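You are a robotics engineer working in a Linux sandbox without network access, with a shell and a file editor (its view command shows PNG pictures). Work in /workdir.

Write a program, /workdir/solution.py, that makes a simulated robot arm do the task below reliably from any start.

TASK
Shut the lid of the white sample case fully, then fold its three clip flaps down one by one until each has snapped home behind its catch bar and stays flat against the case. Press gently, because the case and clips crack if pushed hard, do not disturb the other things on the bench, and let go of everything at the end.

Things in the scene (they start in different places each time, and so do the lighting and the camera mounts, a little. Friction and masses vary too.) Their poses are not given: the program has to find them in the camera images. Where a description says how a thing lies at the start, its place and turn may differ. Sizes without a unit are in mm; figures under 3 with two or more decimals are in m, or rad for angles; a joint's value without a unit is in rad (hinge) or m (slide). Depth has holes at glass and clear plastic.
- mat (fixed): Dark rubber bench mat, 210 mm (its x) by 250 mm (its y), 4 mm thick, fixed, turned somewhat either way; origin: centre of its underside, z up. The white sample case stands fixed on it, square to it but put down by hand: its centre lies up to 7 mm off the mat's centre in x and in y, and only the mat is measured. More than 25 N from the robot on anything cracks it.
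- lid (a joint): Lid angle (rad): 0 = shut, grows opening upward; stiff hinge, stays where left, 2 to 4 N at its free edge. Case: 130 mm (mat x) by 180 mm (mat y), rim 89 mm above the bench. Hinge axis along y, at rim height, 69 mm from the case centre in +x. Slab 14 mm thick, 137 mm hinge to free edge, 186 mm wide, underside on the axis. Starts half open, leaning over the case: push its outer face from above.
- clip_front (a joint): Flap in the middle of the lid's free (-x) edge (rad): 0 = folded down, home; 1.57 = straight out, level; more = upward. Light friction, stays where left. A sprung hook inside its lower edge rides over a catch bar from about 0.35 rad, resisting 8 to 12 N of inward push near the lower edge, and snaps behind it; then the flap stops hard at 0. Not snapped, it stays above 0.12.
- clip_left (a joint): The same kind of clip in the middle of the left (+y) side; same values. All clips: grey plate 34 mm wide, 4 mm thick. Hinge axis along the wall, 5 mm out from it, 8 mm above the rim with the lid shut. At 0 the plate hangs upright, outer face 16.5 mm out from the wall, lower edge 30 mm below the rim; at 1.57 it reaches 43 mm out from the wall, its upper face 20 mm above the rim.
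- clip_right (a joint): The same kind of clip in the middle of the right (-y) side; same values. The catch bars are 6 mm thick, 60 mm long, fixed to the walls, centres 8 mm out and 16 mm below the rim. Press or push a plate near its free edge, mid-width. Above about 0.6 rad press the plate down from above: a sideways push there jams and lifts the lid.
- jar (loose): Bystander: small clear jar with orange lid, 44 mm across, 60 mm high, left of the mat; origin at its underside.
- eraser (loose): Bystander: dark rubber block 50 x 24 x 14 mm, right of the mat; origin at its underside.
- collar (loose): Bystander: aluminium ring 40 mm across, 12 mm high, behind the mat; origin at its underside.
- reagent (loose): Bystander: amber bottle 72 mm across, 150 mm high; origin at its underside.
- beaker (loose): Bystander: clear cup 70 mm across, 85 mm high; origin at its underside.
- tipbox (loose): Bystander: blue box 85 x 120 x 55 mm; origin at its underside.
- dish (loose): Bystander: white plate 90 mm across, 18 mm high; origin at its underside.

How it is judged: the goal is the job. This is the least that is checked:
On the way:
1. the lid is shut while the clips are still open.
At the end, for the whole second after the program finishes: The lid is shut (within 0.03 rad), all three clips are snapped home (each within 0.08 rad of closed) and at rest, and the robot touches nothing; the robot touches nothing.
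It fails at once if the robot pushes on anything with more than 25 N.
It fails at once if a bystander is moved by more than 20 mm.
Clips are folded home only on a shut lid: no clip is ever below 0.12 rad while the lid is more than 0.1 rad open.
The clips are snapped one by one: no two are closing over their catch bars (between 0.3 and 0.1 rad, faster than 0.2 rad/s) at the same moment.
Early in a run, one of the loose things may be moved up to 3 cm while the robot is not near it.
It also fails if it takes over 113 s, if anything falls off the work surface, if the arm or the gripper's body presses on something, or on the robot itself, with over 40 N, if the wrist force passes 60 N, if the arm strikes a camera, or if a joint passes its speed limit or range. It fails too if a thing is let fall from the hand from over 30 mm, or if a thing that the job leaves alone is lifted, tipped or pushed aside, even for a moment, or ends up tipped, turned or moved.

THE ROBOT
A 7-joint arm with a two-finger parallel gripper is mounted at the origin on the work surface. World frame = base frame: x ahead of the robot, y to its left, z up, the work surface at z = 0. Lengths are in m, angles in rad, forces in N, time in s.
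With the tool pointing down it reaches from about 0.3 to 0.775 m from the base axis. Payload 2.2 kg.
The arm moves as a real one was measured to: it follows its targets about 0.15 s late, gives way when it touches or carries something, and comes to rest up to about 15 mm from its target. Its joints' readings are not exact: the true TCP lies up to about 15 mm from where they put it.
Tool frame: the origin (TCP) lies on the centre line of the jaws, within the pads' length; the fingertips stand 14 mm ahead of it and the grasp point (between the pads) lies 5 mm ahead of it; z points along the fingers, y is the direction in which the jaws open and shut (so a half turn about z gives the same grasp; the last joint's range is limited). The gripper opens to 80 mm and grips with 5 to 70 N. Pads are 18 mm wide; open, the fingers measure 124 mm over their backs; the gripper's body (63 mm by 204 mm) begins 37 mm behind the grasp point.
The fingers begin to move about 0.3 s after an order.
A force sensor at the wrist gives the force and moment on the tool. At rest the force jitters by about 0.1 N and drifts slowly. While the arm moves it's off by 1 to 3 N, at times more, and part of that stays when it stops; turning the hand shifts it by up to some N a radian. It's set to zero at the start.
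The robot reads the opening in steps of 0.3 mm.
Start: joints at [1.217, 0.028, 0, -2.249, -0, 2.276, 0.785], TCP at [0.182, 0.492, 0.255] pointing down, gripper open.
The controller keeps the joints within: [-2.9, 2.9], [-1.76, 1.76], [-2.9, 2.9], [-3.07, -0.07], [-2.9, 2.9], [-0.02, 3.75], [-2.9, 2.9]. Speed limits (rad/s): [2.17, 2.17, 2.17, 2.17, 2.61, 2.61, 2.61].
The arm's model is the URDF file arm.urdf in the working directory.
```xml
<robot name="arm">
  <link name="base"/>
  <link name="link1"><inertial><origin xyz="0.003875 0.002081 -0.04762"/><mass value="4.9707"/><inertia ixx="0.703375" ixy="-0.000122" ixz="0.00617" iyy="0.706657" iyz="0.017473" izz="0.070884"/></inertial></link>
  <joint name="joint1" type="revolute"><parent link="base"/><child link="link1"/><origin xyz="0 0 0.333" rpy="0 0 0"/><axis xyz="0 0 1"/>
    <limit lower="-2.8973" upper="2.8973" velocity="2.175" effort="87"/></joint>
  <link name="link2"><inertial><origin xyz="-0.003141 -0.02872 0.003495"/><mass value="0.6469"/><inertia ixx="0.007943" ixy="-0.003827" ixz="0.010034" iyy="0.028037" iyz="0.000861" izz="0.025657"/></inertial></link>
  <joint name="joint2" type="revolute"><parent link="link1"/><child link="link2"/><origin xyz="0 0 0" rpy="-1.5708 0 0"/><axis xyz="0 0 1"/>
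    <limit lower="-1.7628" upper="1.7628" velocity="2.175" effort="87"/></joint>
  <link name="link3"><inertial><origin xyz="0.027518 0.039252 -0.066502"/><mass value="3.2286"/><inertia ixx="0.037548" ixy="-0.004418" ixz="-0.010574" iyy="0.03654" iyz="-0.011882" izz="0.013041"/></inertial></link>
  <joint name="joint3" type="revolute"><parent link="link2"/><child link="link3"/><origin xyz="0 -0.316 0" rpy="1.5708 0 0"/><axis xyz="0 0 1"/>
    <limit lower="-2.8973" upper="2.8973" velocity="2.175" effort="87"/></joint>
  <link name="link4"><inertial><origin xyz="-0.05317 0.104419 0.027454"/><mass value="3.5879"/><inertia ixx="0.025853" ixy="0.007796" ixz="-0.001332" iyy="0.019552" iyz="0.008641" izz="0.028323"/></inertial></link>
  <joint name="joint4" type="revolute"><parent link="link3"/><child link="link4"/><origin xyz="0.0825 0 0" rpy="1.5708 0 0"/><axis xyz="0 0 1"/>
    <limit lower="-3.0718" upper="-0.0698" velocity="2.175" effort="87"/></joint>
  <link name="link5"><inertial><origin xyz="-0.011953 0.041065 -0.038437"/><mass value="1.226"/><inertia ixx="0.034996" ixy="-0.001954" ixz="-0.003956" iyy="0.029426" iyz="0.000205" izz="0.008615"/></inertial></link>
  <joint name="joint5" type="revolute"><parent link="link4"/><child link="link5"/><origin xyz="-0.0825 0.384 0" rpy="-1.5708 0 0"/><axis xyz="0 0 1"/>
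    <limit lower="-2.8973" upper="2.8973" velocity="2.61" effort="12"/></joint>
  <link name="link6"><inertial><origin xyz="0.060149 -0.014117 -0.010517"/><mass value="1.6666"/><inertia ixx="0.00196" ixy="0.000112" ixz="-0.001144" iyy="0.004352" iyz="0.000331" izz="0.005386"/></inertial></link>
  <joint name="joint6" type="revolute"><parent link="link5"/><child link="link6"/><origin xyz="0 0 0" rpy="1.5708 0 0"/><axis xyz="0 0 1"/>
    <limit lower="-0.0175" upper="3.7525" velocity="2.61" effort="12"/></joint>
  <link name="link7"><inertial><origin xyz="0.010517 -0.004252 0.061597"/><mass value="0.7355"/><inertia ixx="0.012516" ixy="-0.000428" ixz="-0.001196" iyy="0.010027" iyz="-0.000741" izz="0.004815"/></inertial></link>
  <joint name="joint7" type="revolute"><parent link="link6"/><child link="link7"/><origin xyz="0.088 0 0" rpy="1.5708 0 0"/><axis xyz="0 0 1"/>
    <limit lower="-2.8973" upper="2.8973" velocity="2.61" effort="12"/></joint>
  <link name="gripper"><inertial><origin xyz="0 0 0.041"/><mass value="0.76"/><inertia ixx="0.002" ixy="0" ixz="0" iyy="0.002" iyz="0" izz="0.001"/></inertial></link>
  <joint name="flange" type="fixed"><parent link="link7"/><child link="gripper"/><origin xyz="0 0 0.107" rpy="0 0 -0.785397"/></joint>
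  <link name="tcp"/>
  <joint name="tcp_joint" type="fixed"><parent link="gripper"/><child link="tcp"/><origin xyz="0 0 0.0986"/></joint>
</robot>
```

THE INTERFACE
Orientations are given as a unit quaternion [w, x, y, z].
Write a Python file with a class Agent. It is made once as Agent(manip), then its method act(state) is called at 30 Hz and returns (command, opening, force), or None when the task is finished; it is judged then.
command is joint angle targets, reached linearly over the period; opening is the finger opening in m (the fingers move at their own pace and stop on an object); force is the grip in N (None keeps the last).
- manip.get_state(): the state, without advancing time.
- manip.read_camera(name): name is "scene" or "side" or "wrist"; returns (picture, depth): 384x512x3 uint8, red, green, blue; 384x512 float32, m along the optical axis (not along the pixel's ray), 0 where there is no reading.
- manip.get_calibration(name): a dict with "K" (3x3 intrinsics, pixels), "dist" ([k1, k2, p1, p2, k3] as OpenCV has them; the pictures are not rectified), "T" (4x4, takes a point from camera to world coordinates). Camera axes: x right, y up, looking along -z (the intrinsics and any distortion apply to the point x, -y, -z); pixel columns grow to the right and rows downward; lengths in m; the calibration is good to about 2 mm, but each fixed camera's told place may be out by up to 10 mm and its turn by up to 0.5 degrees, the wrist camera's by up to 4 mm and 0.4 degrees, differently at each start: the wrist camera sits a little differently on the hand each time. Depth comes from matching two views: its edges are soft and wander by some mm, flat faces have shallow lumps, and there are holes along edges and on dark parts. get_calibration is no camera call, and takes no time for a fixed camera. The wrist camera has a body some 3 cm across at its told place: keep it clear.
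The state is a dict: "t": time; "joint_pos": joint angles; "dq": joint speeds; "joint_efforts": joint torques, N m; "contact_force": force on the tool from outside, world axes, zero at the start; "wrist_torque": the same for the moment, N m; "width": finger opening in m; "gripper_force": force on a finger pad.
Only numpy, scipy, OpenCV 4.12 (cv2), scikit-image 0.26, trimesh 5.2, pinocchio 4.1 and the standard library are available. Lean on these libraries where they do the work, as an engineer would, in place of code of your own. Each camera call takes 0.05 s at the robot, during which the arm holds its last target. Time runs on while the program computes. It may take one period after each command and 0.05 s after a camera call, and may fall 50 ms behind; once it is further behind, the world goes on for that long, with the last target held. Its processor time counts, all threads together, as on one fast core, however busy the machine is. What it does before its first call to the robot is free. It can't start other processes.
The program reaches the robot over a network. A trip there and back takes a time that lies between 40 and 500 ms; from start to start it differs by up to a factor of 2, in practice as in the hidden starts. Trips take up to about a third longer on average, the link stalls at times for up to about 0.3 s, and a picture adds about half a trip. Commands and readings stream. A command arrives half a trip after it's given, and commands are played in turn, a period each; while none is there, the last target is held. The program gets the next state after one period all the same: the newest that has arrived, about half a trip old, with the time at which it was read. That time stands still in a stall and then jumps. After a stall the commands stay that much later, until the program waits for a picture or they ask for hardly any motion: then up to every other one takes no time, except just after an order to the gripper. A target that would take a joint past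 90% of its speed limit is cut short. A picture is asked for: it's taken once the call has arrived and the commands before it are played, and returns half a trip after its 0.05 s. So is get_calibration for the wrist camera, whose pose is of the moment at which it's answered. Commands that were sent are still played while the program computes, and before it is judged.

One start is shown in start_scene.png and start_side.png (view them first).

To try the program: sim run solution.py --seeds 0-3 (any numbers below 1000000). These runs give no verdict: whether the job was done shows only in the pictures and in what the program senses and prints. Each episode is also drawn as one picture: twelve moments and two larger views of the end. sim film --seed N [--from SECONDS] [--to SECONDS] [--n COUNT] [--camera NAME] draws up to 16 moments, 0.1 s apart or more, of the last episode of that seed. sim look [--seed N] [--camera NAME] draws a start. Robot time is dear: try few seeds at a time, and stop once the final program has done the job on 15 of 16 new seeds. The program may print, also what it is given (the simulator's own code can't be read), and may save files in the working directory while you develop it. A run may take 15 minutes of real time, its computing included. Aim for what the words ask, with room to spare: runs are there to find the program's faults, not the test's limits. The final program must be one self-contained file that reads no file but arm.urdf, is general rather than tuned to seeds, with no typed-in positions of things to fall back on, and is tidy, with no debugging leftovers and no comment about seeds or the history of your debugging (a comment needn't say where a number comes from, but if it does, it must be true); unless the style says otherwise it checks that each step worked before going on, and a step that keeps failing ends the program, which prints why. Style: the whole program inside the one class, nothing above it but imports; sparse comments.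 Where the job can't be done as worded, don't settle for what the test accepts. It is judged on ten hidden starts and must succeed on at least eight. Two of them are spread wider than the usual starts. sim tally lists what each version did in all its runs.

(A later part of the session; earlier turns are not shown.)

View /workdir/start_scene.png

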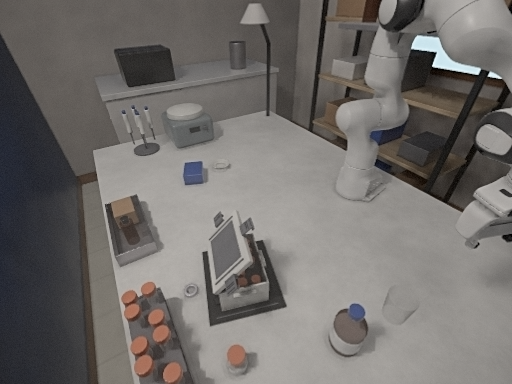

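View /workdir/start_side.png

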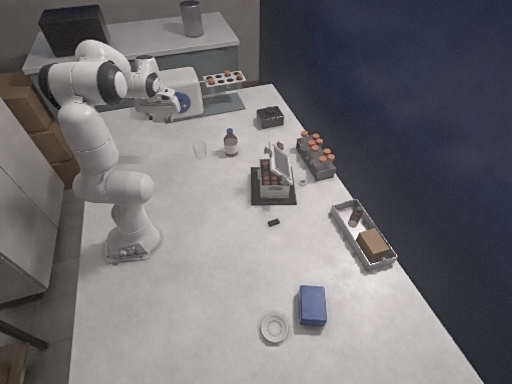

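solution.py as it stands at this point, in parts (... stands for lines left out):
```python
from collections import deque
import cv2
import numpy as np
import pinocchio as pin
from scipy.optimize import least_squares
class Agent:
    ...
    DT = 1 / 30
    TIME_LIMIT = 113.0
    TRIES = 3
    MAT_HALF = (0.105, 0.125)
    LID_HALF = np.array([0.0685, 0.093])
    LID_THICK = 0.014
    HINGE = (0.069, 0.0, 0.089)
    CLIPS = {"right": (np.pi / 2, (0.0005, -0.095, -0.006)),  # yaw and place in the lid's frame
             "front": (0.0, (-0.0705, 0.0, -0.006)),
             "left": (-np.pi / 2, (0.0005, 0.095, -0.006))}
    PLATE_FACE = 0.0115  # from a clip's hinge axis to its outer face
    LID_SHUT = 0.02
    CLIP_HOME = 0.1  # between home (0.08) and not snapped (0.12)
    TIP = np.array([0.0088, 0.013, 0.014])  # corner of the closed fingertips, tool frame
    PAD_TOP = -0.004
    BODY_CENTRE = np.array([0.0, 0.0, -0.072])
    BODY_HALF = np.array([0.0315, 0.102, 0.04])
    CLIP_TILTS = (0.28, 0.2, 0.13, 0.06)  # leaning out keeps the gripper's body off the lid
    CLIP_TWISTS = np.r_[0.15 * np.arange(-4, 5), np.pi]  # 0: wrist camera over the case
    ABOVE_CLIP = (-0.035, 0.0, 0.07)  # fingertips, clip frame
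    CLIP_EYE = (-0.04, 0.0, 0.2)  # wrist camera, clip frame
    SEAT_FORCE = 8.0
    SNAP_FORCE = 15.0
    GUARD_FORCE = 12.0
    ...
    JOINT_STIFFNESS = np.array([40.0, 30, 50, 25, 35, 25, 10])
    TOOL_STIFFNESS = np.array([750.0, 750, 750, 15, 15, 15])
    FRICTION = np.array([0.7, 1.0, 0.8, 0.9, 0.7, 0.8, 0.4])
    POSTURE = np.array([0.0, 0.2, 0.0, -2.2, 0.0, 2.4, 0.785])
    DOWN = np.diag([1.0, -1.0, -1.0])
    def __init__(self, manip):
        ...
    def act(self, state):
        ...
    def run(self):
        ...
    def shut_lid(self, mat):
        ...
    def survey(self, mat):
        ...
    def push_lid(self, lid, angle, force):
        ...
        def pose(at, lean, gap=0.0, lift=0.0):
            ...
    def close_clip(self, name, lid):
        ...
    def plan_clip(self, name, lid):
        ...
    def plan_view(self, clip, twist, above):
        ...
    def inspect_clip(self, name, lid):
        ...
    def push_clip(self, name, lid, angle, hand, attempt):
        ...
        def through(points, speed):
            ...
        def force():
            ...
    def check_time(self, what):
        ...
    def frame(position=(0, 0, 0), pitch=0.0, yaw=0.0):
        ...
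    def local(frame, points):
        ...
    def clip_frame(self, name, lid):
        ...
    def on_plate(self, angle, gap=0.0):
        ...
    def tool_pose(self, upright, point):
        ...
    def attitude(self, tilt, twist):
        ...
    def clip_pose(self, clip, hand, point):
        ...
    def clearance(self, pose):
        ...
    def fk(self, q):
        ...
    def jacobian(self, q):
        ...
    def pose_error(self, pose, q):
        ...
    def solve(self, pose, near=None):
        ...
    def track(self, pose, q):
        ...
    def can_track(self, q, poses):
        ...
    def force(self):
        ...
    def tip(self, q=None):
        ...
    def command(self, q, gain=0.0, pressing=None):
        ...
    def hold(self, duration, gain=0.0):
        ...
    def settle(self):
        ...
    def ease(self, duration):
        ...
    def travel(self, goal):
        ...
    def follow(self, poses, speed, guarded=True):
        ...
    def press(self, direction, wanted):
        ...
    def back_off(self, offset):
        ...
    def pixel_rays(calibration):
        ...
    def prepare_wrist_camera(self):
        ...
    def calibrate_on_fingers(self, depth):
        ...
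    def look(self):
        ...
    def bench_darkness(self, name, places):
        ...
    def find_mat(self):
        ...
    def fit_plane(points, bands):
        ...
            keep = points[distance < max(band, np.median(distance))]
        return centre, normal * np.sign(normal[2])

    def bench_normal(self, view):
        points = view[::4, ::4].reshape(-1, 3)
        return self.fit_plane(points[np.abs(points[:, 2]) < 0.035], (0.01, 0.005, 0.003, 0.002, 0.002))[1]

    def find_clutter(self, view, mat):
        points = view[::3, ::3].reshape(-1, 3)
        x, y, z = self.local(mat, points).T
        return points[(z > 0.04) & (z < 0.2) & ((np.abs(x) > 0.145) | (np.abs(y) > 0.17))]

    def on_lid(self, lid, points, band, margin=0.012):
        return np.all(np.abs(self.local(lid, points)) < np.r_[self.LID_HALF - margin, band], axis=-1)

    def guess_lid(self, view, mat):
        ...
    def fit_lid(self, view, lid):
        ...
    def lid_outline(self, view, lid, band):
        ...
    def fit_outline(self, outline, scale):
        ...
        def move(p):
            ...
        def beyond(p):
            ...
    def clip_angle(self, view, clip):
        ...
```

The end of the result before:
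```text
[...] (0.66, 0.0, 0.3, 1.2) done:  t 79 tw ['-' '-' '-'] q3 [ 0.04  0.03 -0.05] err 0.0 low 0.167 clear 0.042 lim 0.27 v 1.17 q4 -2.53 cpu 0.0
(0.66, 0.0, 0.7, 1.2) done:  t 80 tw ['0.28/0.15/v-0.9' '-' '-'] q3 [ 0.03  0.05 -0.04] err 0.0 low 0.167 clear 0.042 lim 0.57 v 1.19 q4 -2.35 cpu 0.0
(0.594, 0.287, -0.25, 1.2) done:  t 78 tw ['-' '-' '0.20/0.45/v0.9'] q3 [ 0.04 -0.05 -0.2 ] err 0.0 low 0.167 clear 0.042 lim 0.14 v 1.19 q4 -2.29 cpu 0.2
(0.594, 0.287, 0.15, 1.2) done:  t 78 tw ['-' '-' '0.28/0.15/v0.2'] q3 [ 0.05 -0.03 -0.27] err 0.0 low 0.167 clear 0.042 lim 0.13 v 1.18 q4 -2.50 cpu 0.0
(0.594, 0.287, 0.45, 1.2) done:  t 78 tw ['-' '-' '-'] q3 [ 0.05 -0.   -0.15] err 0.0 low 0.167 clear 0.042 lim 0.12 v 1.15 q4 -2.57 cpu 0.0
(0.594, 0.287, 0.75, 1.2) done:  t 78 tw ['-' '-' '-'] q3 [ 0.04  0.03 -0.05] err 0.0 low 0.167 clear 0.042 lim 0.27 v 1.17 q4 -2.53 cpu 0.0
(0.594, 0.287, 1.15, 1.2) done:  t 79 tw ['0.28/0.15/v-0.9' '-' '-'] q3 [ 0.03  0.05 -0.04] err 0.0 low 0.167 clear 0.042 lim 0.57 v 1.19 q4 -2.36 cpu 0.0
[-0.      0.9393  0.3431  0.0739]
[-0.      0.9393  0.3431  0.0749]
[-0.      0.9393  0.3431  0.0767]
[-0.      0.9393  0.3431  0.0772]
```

```bash
cd /workdir; awk 'length>120{print FILENAME": "FNR": "length}' solution.py; wc -l solution.py; sed -n 1,260p solution.py
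```

```text
552 solution.py
from collections import deque

import cv2
import numpy as np
import pinocchio as pin
from scipy.optimize import least_squares


class Agent:
    """Shuts the case's lid and snaps its three clips, pushing with the closed fingertips.

    Frames are pinocchio SE3, in the world as the joint readings give it:
    lid:  centre of the outer face, x towards the hinge, z out of the face;
    clip: middle of the hinge axis, x towards the case, z up.
    """

    DT = 1 / 30
    TIME_LIMIT = 113.0
    TRIES = 3

    MAT_HALF = (0.105, 0.125)
    LID_HALF = np.array([0.0685, 0.093])
    LID_THICK = 0.014
    HINGE = (0.069, 0.0, 0.089)
    CLIPS = {"right": (np.pi / 2, (0.0005, -0.095, -0.006)),  # yaw and place in the lid's frame
             "front": (0.0, (-0.0705, 0.0, -0.006)),
             "left": (-np.pi / 2, (0.0005, 0.095, -0.006))}
    PLATE_FACE = 0.0115  # from a clip's hinge axis to its outer face
    LID_SHUT = 0.02
    CLIP_HOME = 0.1  # between home (0.08) and not snapped (0.12)

    TIP = np.array([0.0088, 0.013, 0.014])  # corner of the closed fingertips, tool frame
    PAD_TOP = -0.004
    BODY_CENTRE = np.array([0.0, 0.0, -0.072])
    BODY_HALF = np.array([0.0315, 0.102, 0.04])
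    CLIP_TILTS = (0.28, 0.2, 0.13, 0.06)  # leaning out keeps the gripper's body off the lid
    CLIP_TWISTS = np.r_[0.15 * np.arange(-4, 5), np.pi]  # 0: wrist camera over the case
    ABOVE_CLIP = (-0.035, 0.0, 0.07)  # fingertips, clip frame
    CLIP_EYE = (-0.04, 0.0, 0.2)  # wrist camera, clip frame
    SEAT_FORCE = 8.0
    SNAP_FORCE = 15.0
    GUARD_FORCE = 12.0

    # Approximate compliance and friction of the arm, used as feed-forward only.
    JOINT_STIFFNESS = np.array([40.0, 30, 50, 25, 35, 25, 10])
    TOOL_STIFFNESS = np.array([750.0, 750, 750, 15, 15, 15])
    FRICTION = np.array([0.7, 1.0, 0.8, 0.9, 0.7, 0.8, 0.4])
    POSTURE = np.array([0.0, 0.2, 0.0, -2.2, 0.0, 2.4, 0.785])
    DOWN = np.diag([1.0, -1.0, -1.0])

    def __init__(self, manip):
        self.manip = manip
        self.model = pin.buildModelFromUrdf("arm.urdf")
        self.data = self.model.createData()
        self.tcp = self.model.getFrameId("tcp")
        self.lower, self.upper = self.model.lowerPositionLimit, self.model.upperPositionLimit
        self.slip = np.zeros(7)
        self.trim = np.zeros(3)
        self.tare = np.zeros(3)
        self.contact = self.TIP * [0, 0, 1]  # the point of the fingertips that is steered
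        self.hand_mask = None
        self.steps = self.run()

    def act(self, state):
        self.state = state
        command = next(self.steps, None)
        return None if command is None else (command, 0.0, 40.0)

    # ---- task

    def run(self):
        self.q = self.state["joint_pos"].copy()
        self.sent = deque([self.q], maxlen=60)
        yield self.q
        try:
            self.prepare_wrist_camera()
            mat = self.find_mat()
            lid = yield from self.shut_lid(mat)
            for name in self.CLIPS:
                lid = yield from self.close_clip(name, lid)
            _, angle = yield from self.survey(mat)
            if angle > self.LID_SHUT:
                raise RuntimeError("the lid has come open again")
            print("done: lid shut, three clips home")
        except RuntimeError as error:
            print("giving up:", error)
            yield from self.back_off(np.array([0.0, 0.0, 0.05]))
        yield from self.hold(0.3)

    def shut_lid(self, mat):
        lid, angle = yield from self.survey(mat)
        for attempt in range(self.TRIES):
            self.check_time("the lid")
            yield from self.push_lid(lid, angle, self.SEAT_FORCE + 3 * attempt)
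            lid, angle = yield from self.survey(mat)
            if angle < self.LID_SHUT:
                return lid
        raise RuntimeError("the lid does not shut")

    def survey(self, mat):
        """Looks down on the case; returns the lid's frame and its angle to the bench."""
        for shift in (0.04, 0.06, 0.01):
            goal = self.solve(mat * pin.SE3(self.DOWN, np.array([shift, 0, 0.35])))
            if goal is None:
                continue
            yield from self.travel(goal)
            view = yield from self.look()
            lid = self.fit_lid(view, self.guess_lid(view, mat))
            if lid is not None:
                up = lid.rotation.T @ self.bench_normal(view)
                angle = np.arctan2(-up[0], up[2])
                self.clutter = self.find_clutter(view, mat)
                print(f"lid at {angle:.3f} rad")
                return lid, angle
        raise RuntimeError("cannot make out the lid")

    def push_lid(self, lid, angle, force):
        hinge = lid * self.frame((self.LID_HALF[0], 0, -self.LID_THICK), pitch=-angle)
        up = hinge.rotation[:, 2]
        self.contact = self.TIP * [-1, 0, 1]

        def pose(at, lean, gap=0.0, lift=0.0):
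            point = (hinge * self.frame(pitch=at)).act(np.array([-0.11, 0, self.LID_THICK + gap]))
            return self.tool_pose((hinge * self.frame(pitch=lean * at)).rotation, point + lift * up)

        for lean in (0.5, 0.4, 0.3, 0.2, 0.1, 0.0):
            above = self.solve(pose(angle, lean, 0.035, 0.07 * np.sin(angle)))
            if above is not None and above[3] < -0.8:  # elbow well short of straight
                break
        else:
            raise RuntimeError("the lid is out of reach")
        yield from self.travel(above)
        yield from self.settle()
        arc = [pose(at, lean) for at in np.linspace(angle, min(angle, 0.08), 20)]
        if ((yield from self.follow([pose(angle, lean, 0.03), pose(angle, lean, 0.012)], 0.06))
                and (yield from self.follow(arc, 0.035))):
            yield from self.press(-up, lambda: force)
        yield from self.back_off(0.04 * up)

    def close_clip(self, name, lid):
        hand, self.contact, above, viewpoint = self.plan_clip(name, lid)
        for attempt in range(self.TRIES + 1):
            yield from self.travel(viewpoint)
            lid, angle = yield from self.inspect_clip(name, lid)
            print(f"{name} clip at {angle:.3f} rad")
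            if angle < self.CLIP_HOME:
                return lid
            if attempt < self.TRIES:
                self.check_time(f"the {name} clip")
                yield from self.travel(above)
                yield from self.push_clip(name, lid, angle, hand, attempt)
        raise RuntimeError(f"the {name} clip does not snap home")

    def plan_clip(self, name, lid):
        """Chooses the hand's attitude: square to the clip and leaning out, as far as joints and room allow."""
        clip = self.clip_frame(name, lid)
        stroke = np.r_[np.linspace(self.ABOVE_CLIP, self.on_plate(0.6), 20),
                       np.linspace(self.on_plate(0.6), self.on_plate(-0.3), 10)]
        options = [(np.sin(twist) ** 2 - tilt + 0.3 * (np.cos(twist) < 0), tilt, twist)
                   for tilt in self.CLIP_TILTS for twist in self.CLIP_TWISTS]
        least, plan = np.inf, None
        for cost, tilt, twist in sorted(options):
            if cost >= least:
                break
            hand = self.attitude(tilt, twist)
            self.contact = self.TIP * np.sign(np.round([np.cos(twist), np.sin(twist), 1], 3))
            poses = [self.clip_pose(clip, hand, point) for point in stroke]
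            room = min(map(self.clearance, poses[::5]))
            above = self.solve(poses[0]) if room > 0.005 else None
            if above is None:
                continue
            cost += 0.2 * abs(above[2]) + 20 * max(0.0, 0.02 - room)  # joint 3 swings the elbow out
            if cost < least and self.can_track(above, poses):
                viewpoint = self.plan_view(clip, twist, above)
                if viewpoint is not None:
                    least, plan = cost, (hand, self.contact, above, viewpoint)
        if plan is None:
            raise RuntimeError(f"no safe way to reach the {name} clip")
        return plan

    def plan_view(self, clip, twist, above):
        for tilt, turn in ((0.28, twist), (0.15, 0.9), (0.15, -0.9), (0.0, 1.5), (0.0, -1.5)):
            rotation = clip.rotation @ self.attitude(tilt, turn) @ self.DOWN
            place = clip.act(np.array(self.CLIP_EYE)) - rotation @ self.mount.translation
            viewpoint = self.solve(pin.SE3(rotation, place), above)
            if viewpoint is not None and np.abs(viewpoint - above)[:6].max() < 0.6:
                return viewpoint
        return None

    def inspect_clip(self, name, lid):
        for _ in range(self.TRIES):
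            view = yield from self.look()
            found = self.fit_lid(view, lid)
            angle = None if found is None else self.clip_angle(view, self.clip_frame(name, found))
            if angle is not None:
                return found, angle
        raise RuntimeError(f"cannot make out the {name} clip")

    def push_clip(self, name, lid, angle, hand, attempt):
        clip = self.clip_frame(name, lid)

        def through(points, speed):
            return self.follow([self.clip_pose(clip, hand, point) for point in points], speed)

        def force():
            snapped = clip.actInv(self.tip())[0] > -self.PLATE_FACE - 0.003
            return self.SEAT_FORCE if snapped and attempt == 0 else self.SNAP_FORCE + attempt

        first = max(angle, 0.6)
        start = self.on_plate(first, 0.022)
        if (yield from through([start], 0.05)):
            close_up = self.fit_lid((yield from self.look()), lid)
            if close_up is not None and np.linalg.norm(close_up.translation - lid.translation) < 0.008:
                clip = self.clip_frame(name, close_up)
            yield from self.settle()
            if (yield from through(map(self.on_plate, np.linspace(first, 0.45, 20)), 0.022)):
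                inward = clip.rotation @ (self.on_plate(0.0) - self.on_plate(0.45))
                yield from self.press(inward / np.linalg.norm(inward), force)
        yield from self.back_off(clip.rotation @ [-0.02, 0, 0.008])
        yield from through([self.ABOVE_CLIP], 0.08)

    def check_time(self, what):
        if self.state["t"] > self.TIME_LIMIT - 22:
            raise RuntimeError(f"no time left for {what}")

    # ---- geometry

    @staticmethod
    def frame(position=(0, 0, 0), pitch=0.0, yaw=0.0):
        return pin.SE3(pin.rpy.rpyToMatrix(0.0, pitch, yaw), np.array(position, float))

    @staticmethod
    def local(frame, points):
        return (points - frame.translation) @ frame.rotation

    def clip_frame(self, name, lid):
        yaw, position = self.CLIPS[name]
        return lid * self.frame(position, yaw=yaw)

    def on_plate(self, angle, gap=0.0):
        """Where the fingertips' inner edge goes, so that they bear near the plate's free edge."""
        along = np.interp(angle, [0.5, 1.4], [0.033, 0.025])
        return self.frame(pitch=angle).act(np.array([-self.PLATE_FACE - gap, 0, -along]))

    def tool_pose(self, upright, point):
        rotation = upright @ self.DOWN
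        return pin.SE3(rotation, point - rotation @ self.contact)

    def attitude(self, tilt, twist):
        return (self.frame(pitch=-tilt) * self.frame(yaw=twist)).rotation

    def clip_pose(self, clip, hand, point):
        return self.tool_pose(clip.rotation @ hand, clip.act(np.array(point, float)))

    def clearance(self, pose):
        """Room between the things near the case and the gripper's body or camera, stray points aside."""
        points = self.local(pose, self.clutter)
        body = np.linalg.norm(np.maximum(np.abs(points - self.BODY_CENTRE) - self.BODY_HALF, 0), axis=1)
        camera = np.linalg.norm(points - self.mount.translation, axis=1) - 0.025
        return np.sort(np.minimum(body, camera))[3] if len(points) > 3 else np.inf
```

```bash
cd /workdir; python - <<'E'
s=open('solution.py').read()
s=s.replace("self.find_clutter(view, mat)","self.find_clutter(view, lid)")
s=s.replace('''    def find_clutter(self, view, mat):
        points = view[::3, ::3].reshape(-1, 3)
        x, y, z = self.local(mat, points).T
        return points[(z > 0.04) & (z < 0.2) & ((np.abs(x) > 0.145) | (np.abs(y) > 0.17))]''','''    def find_clutter(self, view, lid):
        """Points of things that stand well above the bench around the shut case."""
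        points = view[::3, ::3].reshape(-1, 3)
        x, y, z = self.local(lid, points).T
        return points[(z > -0.065) & (z < 0.1) & ((np.abs(x) > 0.16) | (np.abs(y) > 0.17))]''')
open('solution.py','w').write(s)
E
md5sum solution.py; sim run solution.py --seeds 500-503
```

```text
74505c7998fa8c655246c9d51b2eff22  solution.py
seed 500: ran (73.64 s, 1.12 s of it while the program computed)
  peaks (forces smoothed over 0.04 s; joint_speed as a share of its limit): {'wrist_N': 7.82, 'joint_speed': 0.45}
  printed:
    lid at 0.622 rad
    lid at 0.003 rad
    right clip at 1.685 rad
    right clip at 0.011 rad
    front clip at 1.501 rad
    front clip at -0.002 rad
    left clip at 1.675 rad
    left clip at 0.011 rad
    lid at 0.002 rad
    done: lid shut, three clips home
seed 501: ran (75.15 s, 1.11 s of it while the program computed)
  peaks (forces smoothed over 0.04 s; joint_speed as a share of its limit): {'wrist_N': 9.03, 'joint_speed': 0.45}
  printed:
    lid at 0.638 rad
    lid at 0.002 rad
    right clip at 1.749 rad
    right clip at 0.033 rad
    front clip at 1.588 rad
    front clip at 0.013 rad
    left clip at 1.624 rad
    left clip at 0.010 rad
    lid at 0.003 rad
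    done: lid shut, three clips home
seed 502: ran (74.79 s, 1.1 s of it while the program computed)
  peaks (forces smoothed over 0.04 s; joint_speed as a share of its limit): {'wrist_N': 8.37, 'joint_speed': 0.45}
  printed:
    lid at 1.010 rad
    lid at 0.004 rad
    right clip at 1.649 rad
    right clip at 0.019 rad
    front clip at 1.576 rad
    front clip at 0.005 rad
    left clip at 1.271 rad
    left clip at 0.023 rad
    lid at 0.004 rad
    done: lid shut, three clips home
seed 503: ran (73.59 s, 1.12 s of it while the program computed)
  peaks (forces smoothed over 0.04 s; joint_speed as a share of its limit): {'wrist_N': 7.88, 'joint_speed': 0.44}
  printed:
    lid at 0.643 rad
    lid at 0.003 rad
    right clip at 1.666 rad
    right clip at 0.014 rad
    front clip at 1.500 rad
    front clip at 0.006 rad
    left clip at 1.588 rad
    left clip at 0.036 rad
    lid at 0.003 rad
    done: lid shut, three clips home
seed 500 drawn, picture: /workdir/pics/film_15_500.png
seed 501 drawn, picture: /workdir/pics/film_15_501.png
seed 502 drawn, picture: /workdir/pics/film_15_502.png
seed 503 drawn, picture: /workdir/pics/film_15_503.png
4 run
```

```bash
cd /workdir; for r in 504-507 508-511 512-515; do sim run solution.py --seeds $r | sed 's/  peaks (forces.*limit)://; s/ rad$//; s/ clip at//' | tr -d '\n' | sed 's/seed /\nseed /g; s/  */ /g'; echo; done
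```

```text

seed 504: ran (75.31 s, 1.18 s of it while the program computed) {'wrist_N': 8.32, 'joint_speed': 0.47} printed: lid at 0.743 lid at 0.003 right 1.401 right 0.032 front 1.247 front -0.034 left 1.550 left -0.000 lid at 0.003 done: lid shut, three clips home
seed 505: ran (74.78 s, 1.1 s of it while the program computed) {'wrist_N': 8.18, 'joint_speed': 0.44} printed: lid at 0.769 lid at 0.003 right 1.473 right 0.006 front 1.525 front 0.007 left 1.631 left 0.008 lid at 0.003 done: lid shut, three clips home
seed 506: ran (75.61 s, 1.15 s of it while the program computed) {'wrist_N': 8.42, 'joint_speed': 0.46} printed: lid at 0.908 lid at 0.003 right 1.456 right 0.014 front 1.663 front 0.016 left 1.636 left 0.022 lid at 0.002 done: lid shut, three clips home
seed 507: ran (79.23 s, 1.28 s of it while the program computed) {'wrist_N': 8.65, 'joint_speed': 0.46} printed: lid at 0.858 lid at 0.004 right 1.509 right -0.001 front 1.393 front 0.033 left 1.484 left 0.029 lid at 0.004 done: lid shut, three clips home
seed 504 drawn, picture: /workdir/pics/film_19_504.png
seed 505 drawn, picture: /workdir/pics/film_19_505.png
seed 506 drawn, picture: /workdir/pics/film_19_506.png
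seed 507 drawn, picture: /workdir/pics/film_19_507.png4 run

seed 508: ran (74.71 s, 1.18 s of it while the program computed) {'wrist_N': 8.52, 'joint_speed': 0.47} printed: lid at 0.644 lid at 0.004 right 1.477 right 0.005 front 1.439 front 0.020 left 1.671 left 0.002 lid at 0.004 done: lid shut, three clips home
seed 509: ran (76.76 s, 1.18 s of it while the program computed) {'wrist_N': 8.63, 'joint_speed': 0.47} printed: lid at 0.663 lid at 0.003 right 1.399 right 0.036 front 1.463 front -0.020 left 1.514 left 0.051 lid at 0.003 done: lid shut, three clips home
seed 510: ran (75.05 s, 1.14 s of it while the program computed) {'wrist_N': 8.2, 'joint_speed': 0.45} printed: lid at 0.786 lid at 0.004 right 1.342 right 0.017 front 1.547 front 0.008 left 1.730 left 0.020 lid at 0.004 done: lid shut, three clips home
seed 511: ran (75.37 s, 1.13 s of it while the program computed) {'wrist_N': 8.1, 'joint_speed': 0.46} printed: lid at 0.668 lid at 0.003 right 1.485 right 0.025 front 1.639 front -0.030 left 1.294 left 0.027 lid at 0.004 done: lid shut, three clips home
seed 508 drawn, picture: /workdir/pics/film_23_508.png
seed 509 drawn, picture: /workdir/pics/film_23_509.png
seed 510 drawn, picture: /workdir/pics/film_23_510.png
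seed 511 drawn, picture: /workdir/pics/film_23_511.png4 run

seed 512: ran (73.89 s, 1.18 s of it while the program computed) {'wrist_N': 8.32, 'joint_speed': 0.46} printed: lid at 0.984 lid at 0.004 right 1.313 right 0.043 front 1.588 front 0.026 left 1.424 left 0.028 lid at 0.003 done: lid shut, three clips home
seed 513: ran (75.47 s, 1.12 s of it while the program computed) {'wrist_N': 8.28, 'joint_speed': 0.45} printed: lid at 0.814 lid at 0.004 right 1.751 right 0.011 front 1.689 front 0.010 left 1.470 left -0.010 lid at 0.002 done: lid shut, three clips home
seed 514: ran (76.16 s, 1.17 s of it while the program computed) {'wrist_N': 9.26, 'joint_speed': 0.45} printed: lid at 0.953 lid at 0.003 right 1.705 right 0.012 front 1.440 front -0.002 left 1.688 left 0.025 lid at 0.002 done: lid shut, three clips home
seed 515: ran (76.78 s, 1.14 s of it while the program computed) {'wrist_N': 8.3, 'joint_speed': 0.52} printed: lid at 0.889 lid at 0.003 right 1.495 right 0.010 front 1.627 front 0.010 left 1.286 left -0.001 lid at 0.003 done: lid shut, three clips home
seed 512 drawn, picture: /workdir/pics/film_27_512.png
seed 513 drawn, picture: /workdir/pics/film_27_513.png
seed 514 drawn, picture: /workdir/pics/film_27_514.png
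seed 515 drawn, picture: /workdir/pics/film_27_515.png4 run
```

```bash
cd /workdir; python - <<'E'
import cv2,glob,numpy as np
fs=sorted(glob.glob('pics/film_*_5[01][0-9].png'),key=lambda f:f[-7:])
W=[];D=[]
for f in fs:
    im=cv2.imread(f);w=cv2.resize(im[675+70:675+330,110:490],None,fx=1.3,fy=1.3,interpolation=2);cv2.putText(w,f[-7:-4],(5,20),0,.7,(0,255,255),2);W.append(w)
    a=im[:225,:300].mean(2);b=im[450:675,900:1200].mean(2)
    d=cv2.resize(np.dstack([b,b,a]).astype(np.uint8)[55:,40:280],None,fx=2,fy=2,interpolation=2);cv2.putText(d,f[-7:-4],(5,20),0,.7,(0,255,255),2);D.append(d)
for n,L in(('v',W),('v2',D)): cv2.imwrite(f'dev/{n}.png',np.vstack([np.hstack(L[i:i+4]) for i in range(0,16,4)]))
E
sim tally; md5sum solution.py
```

View /workdir/dev/v.png

View /workdir/dev/v2.png

```text
version 1, dev/p0.py: 4 runs, on seeds 0-3; peak wrist force 0 N, highest fall 0 mm, largest shift of a thing to be left alone 0 mm
version 2, dev/p1.py: 2 runs, on seeds 1-2; peak wrist force 1 N, highest fall 0 mm, largest shift of a thing to be left alone 0 mm
version 3, dev/dbg.py: 1 runs, on seeds 1; peak wrist force 16 N, highest fall 0 mm, largest shift of a thing to be left alone 0 mm
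version 4, dev/dbg.py: 2 runs, on seeds 100,108; peak wrist force 8 N, highest fall 0 mm, largest shift of a thing to be left alone 0 mm
version 5, dev/fa.py: 1 runs, on seeds 118; peak wrist force 16 N, highest fall 0 mm, largest shift of a thing to be left alone 0 mm
version 6, dev/fb.py: 1 runs, on seeds 123; peak wrist force 11 N, highest fall 0 mm, largest shift of a thing to be left alone 0 mm
version 7, solution.py as it stands: 16 runs, on seeds 500-515; peak wrist force 9 N, highest fall 0 mm, largest shift of a thing to be left alone 0 mm
74505c7998fa8c655246c9d51b2eff22  solution.py
```

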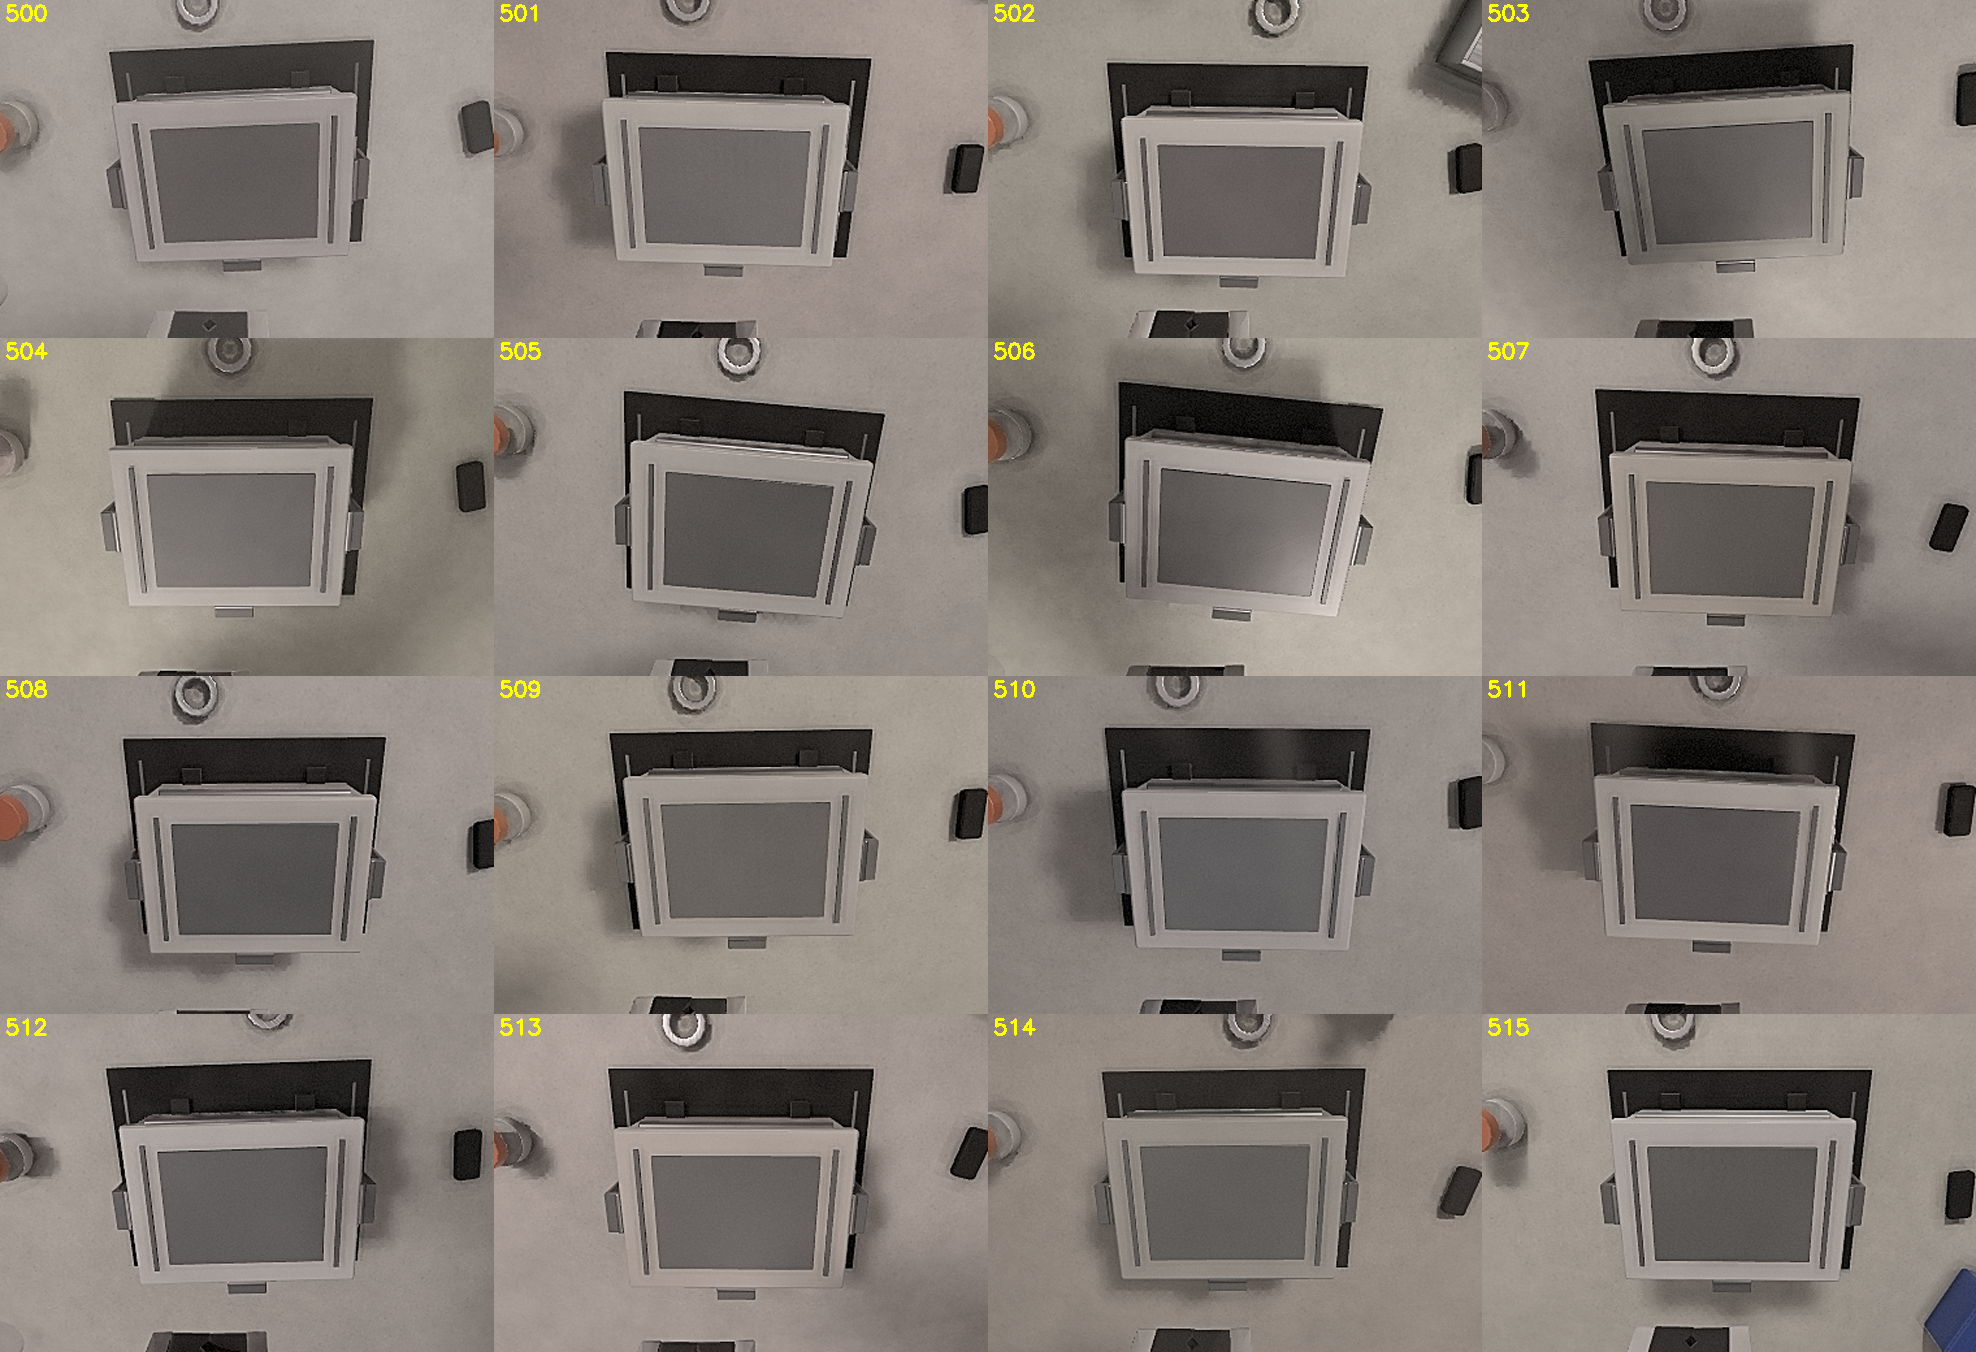

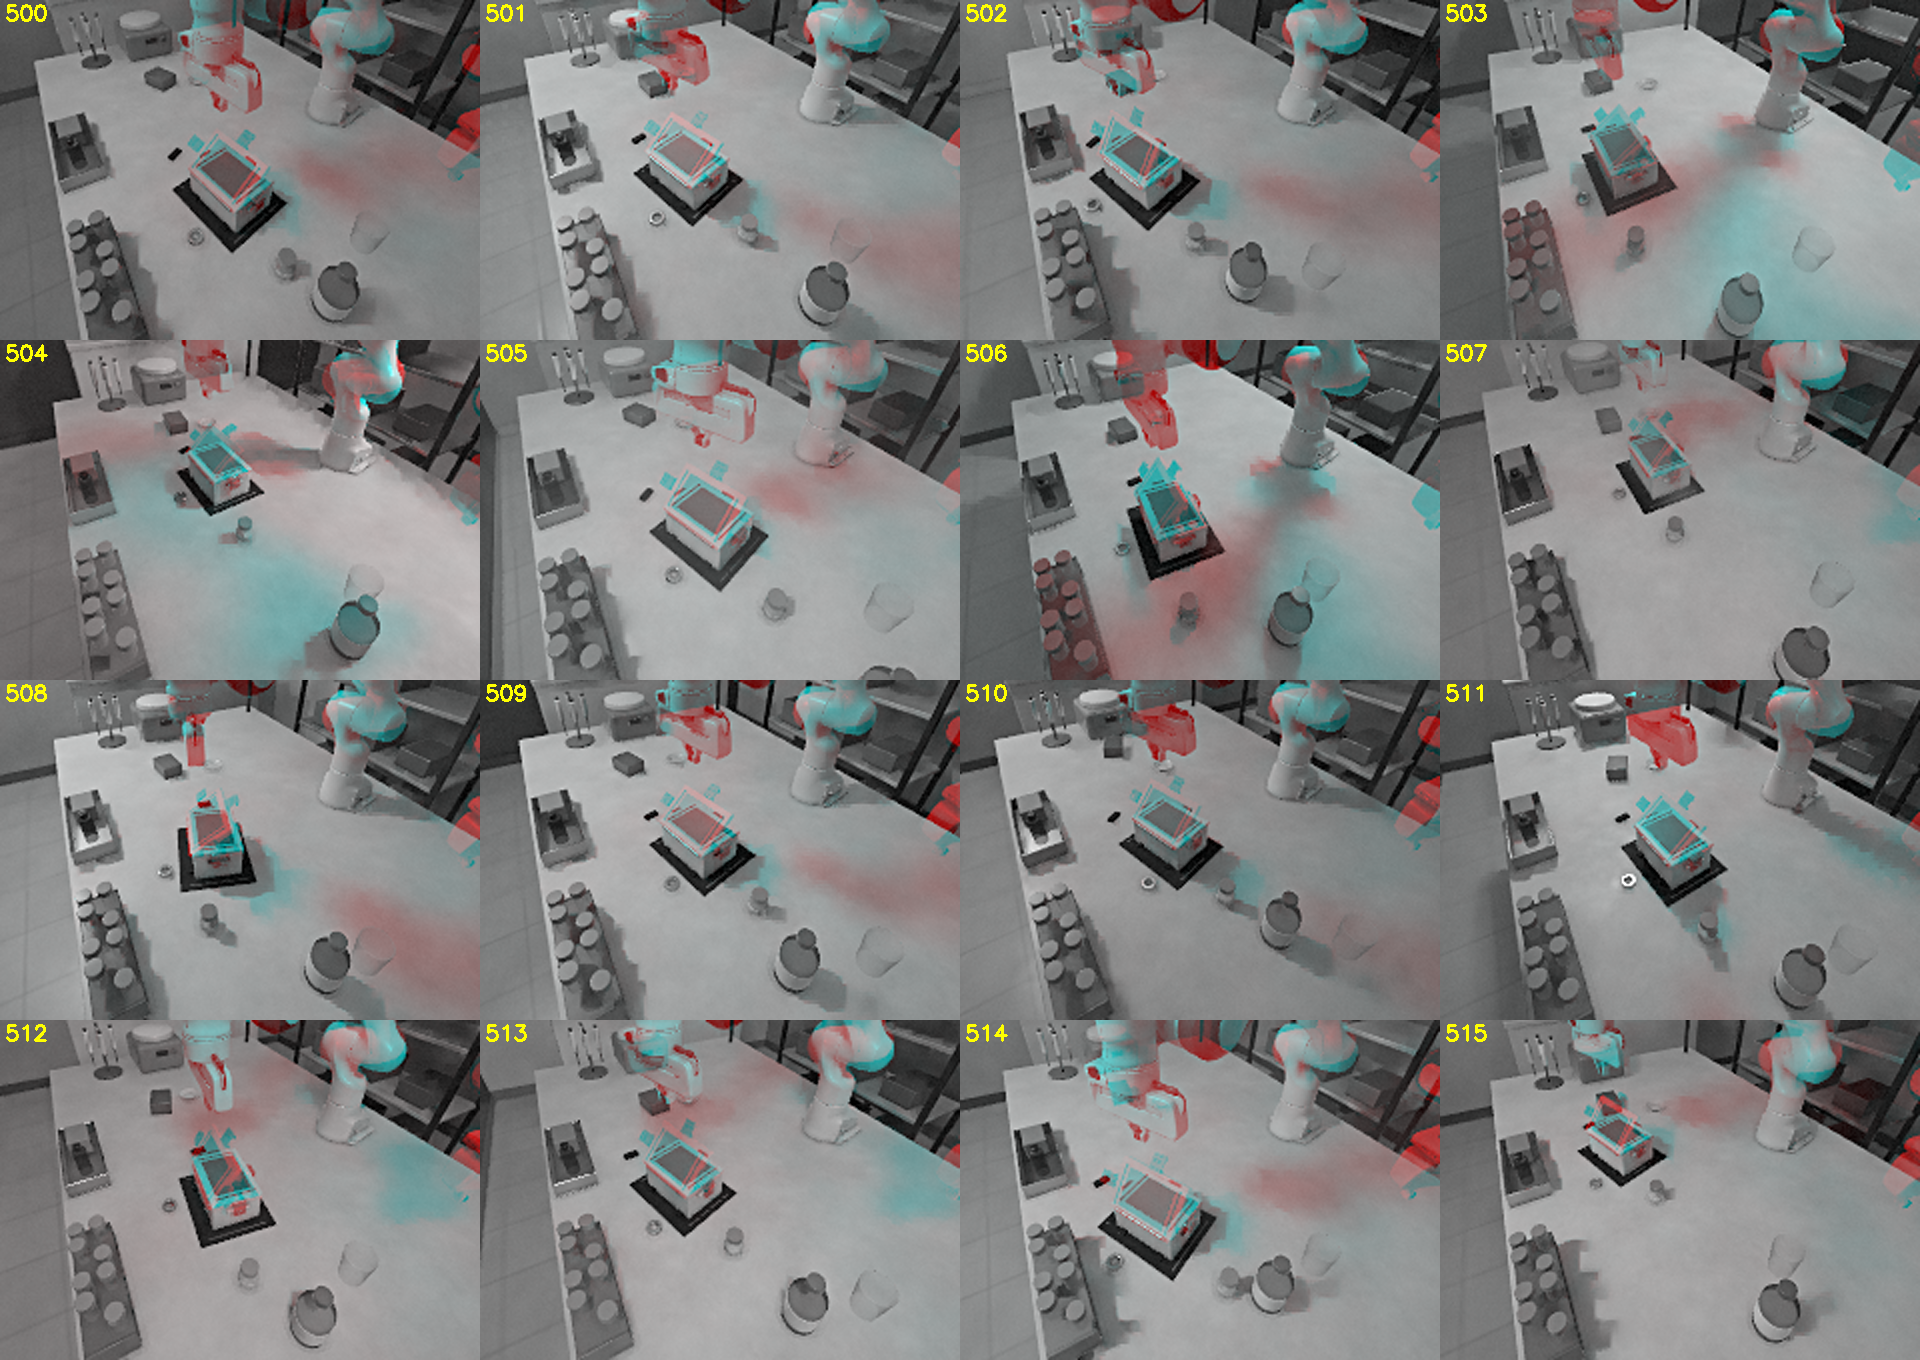

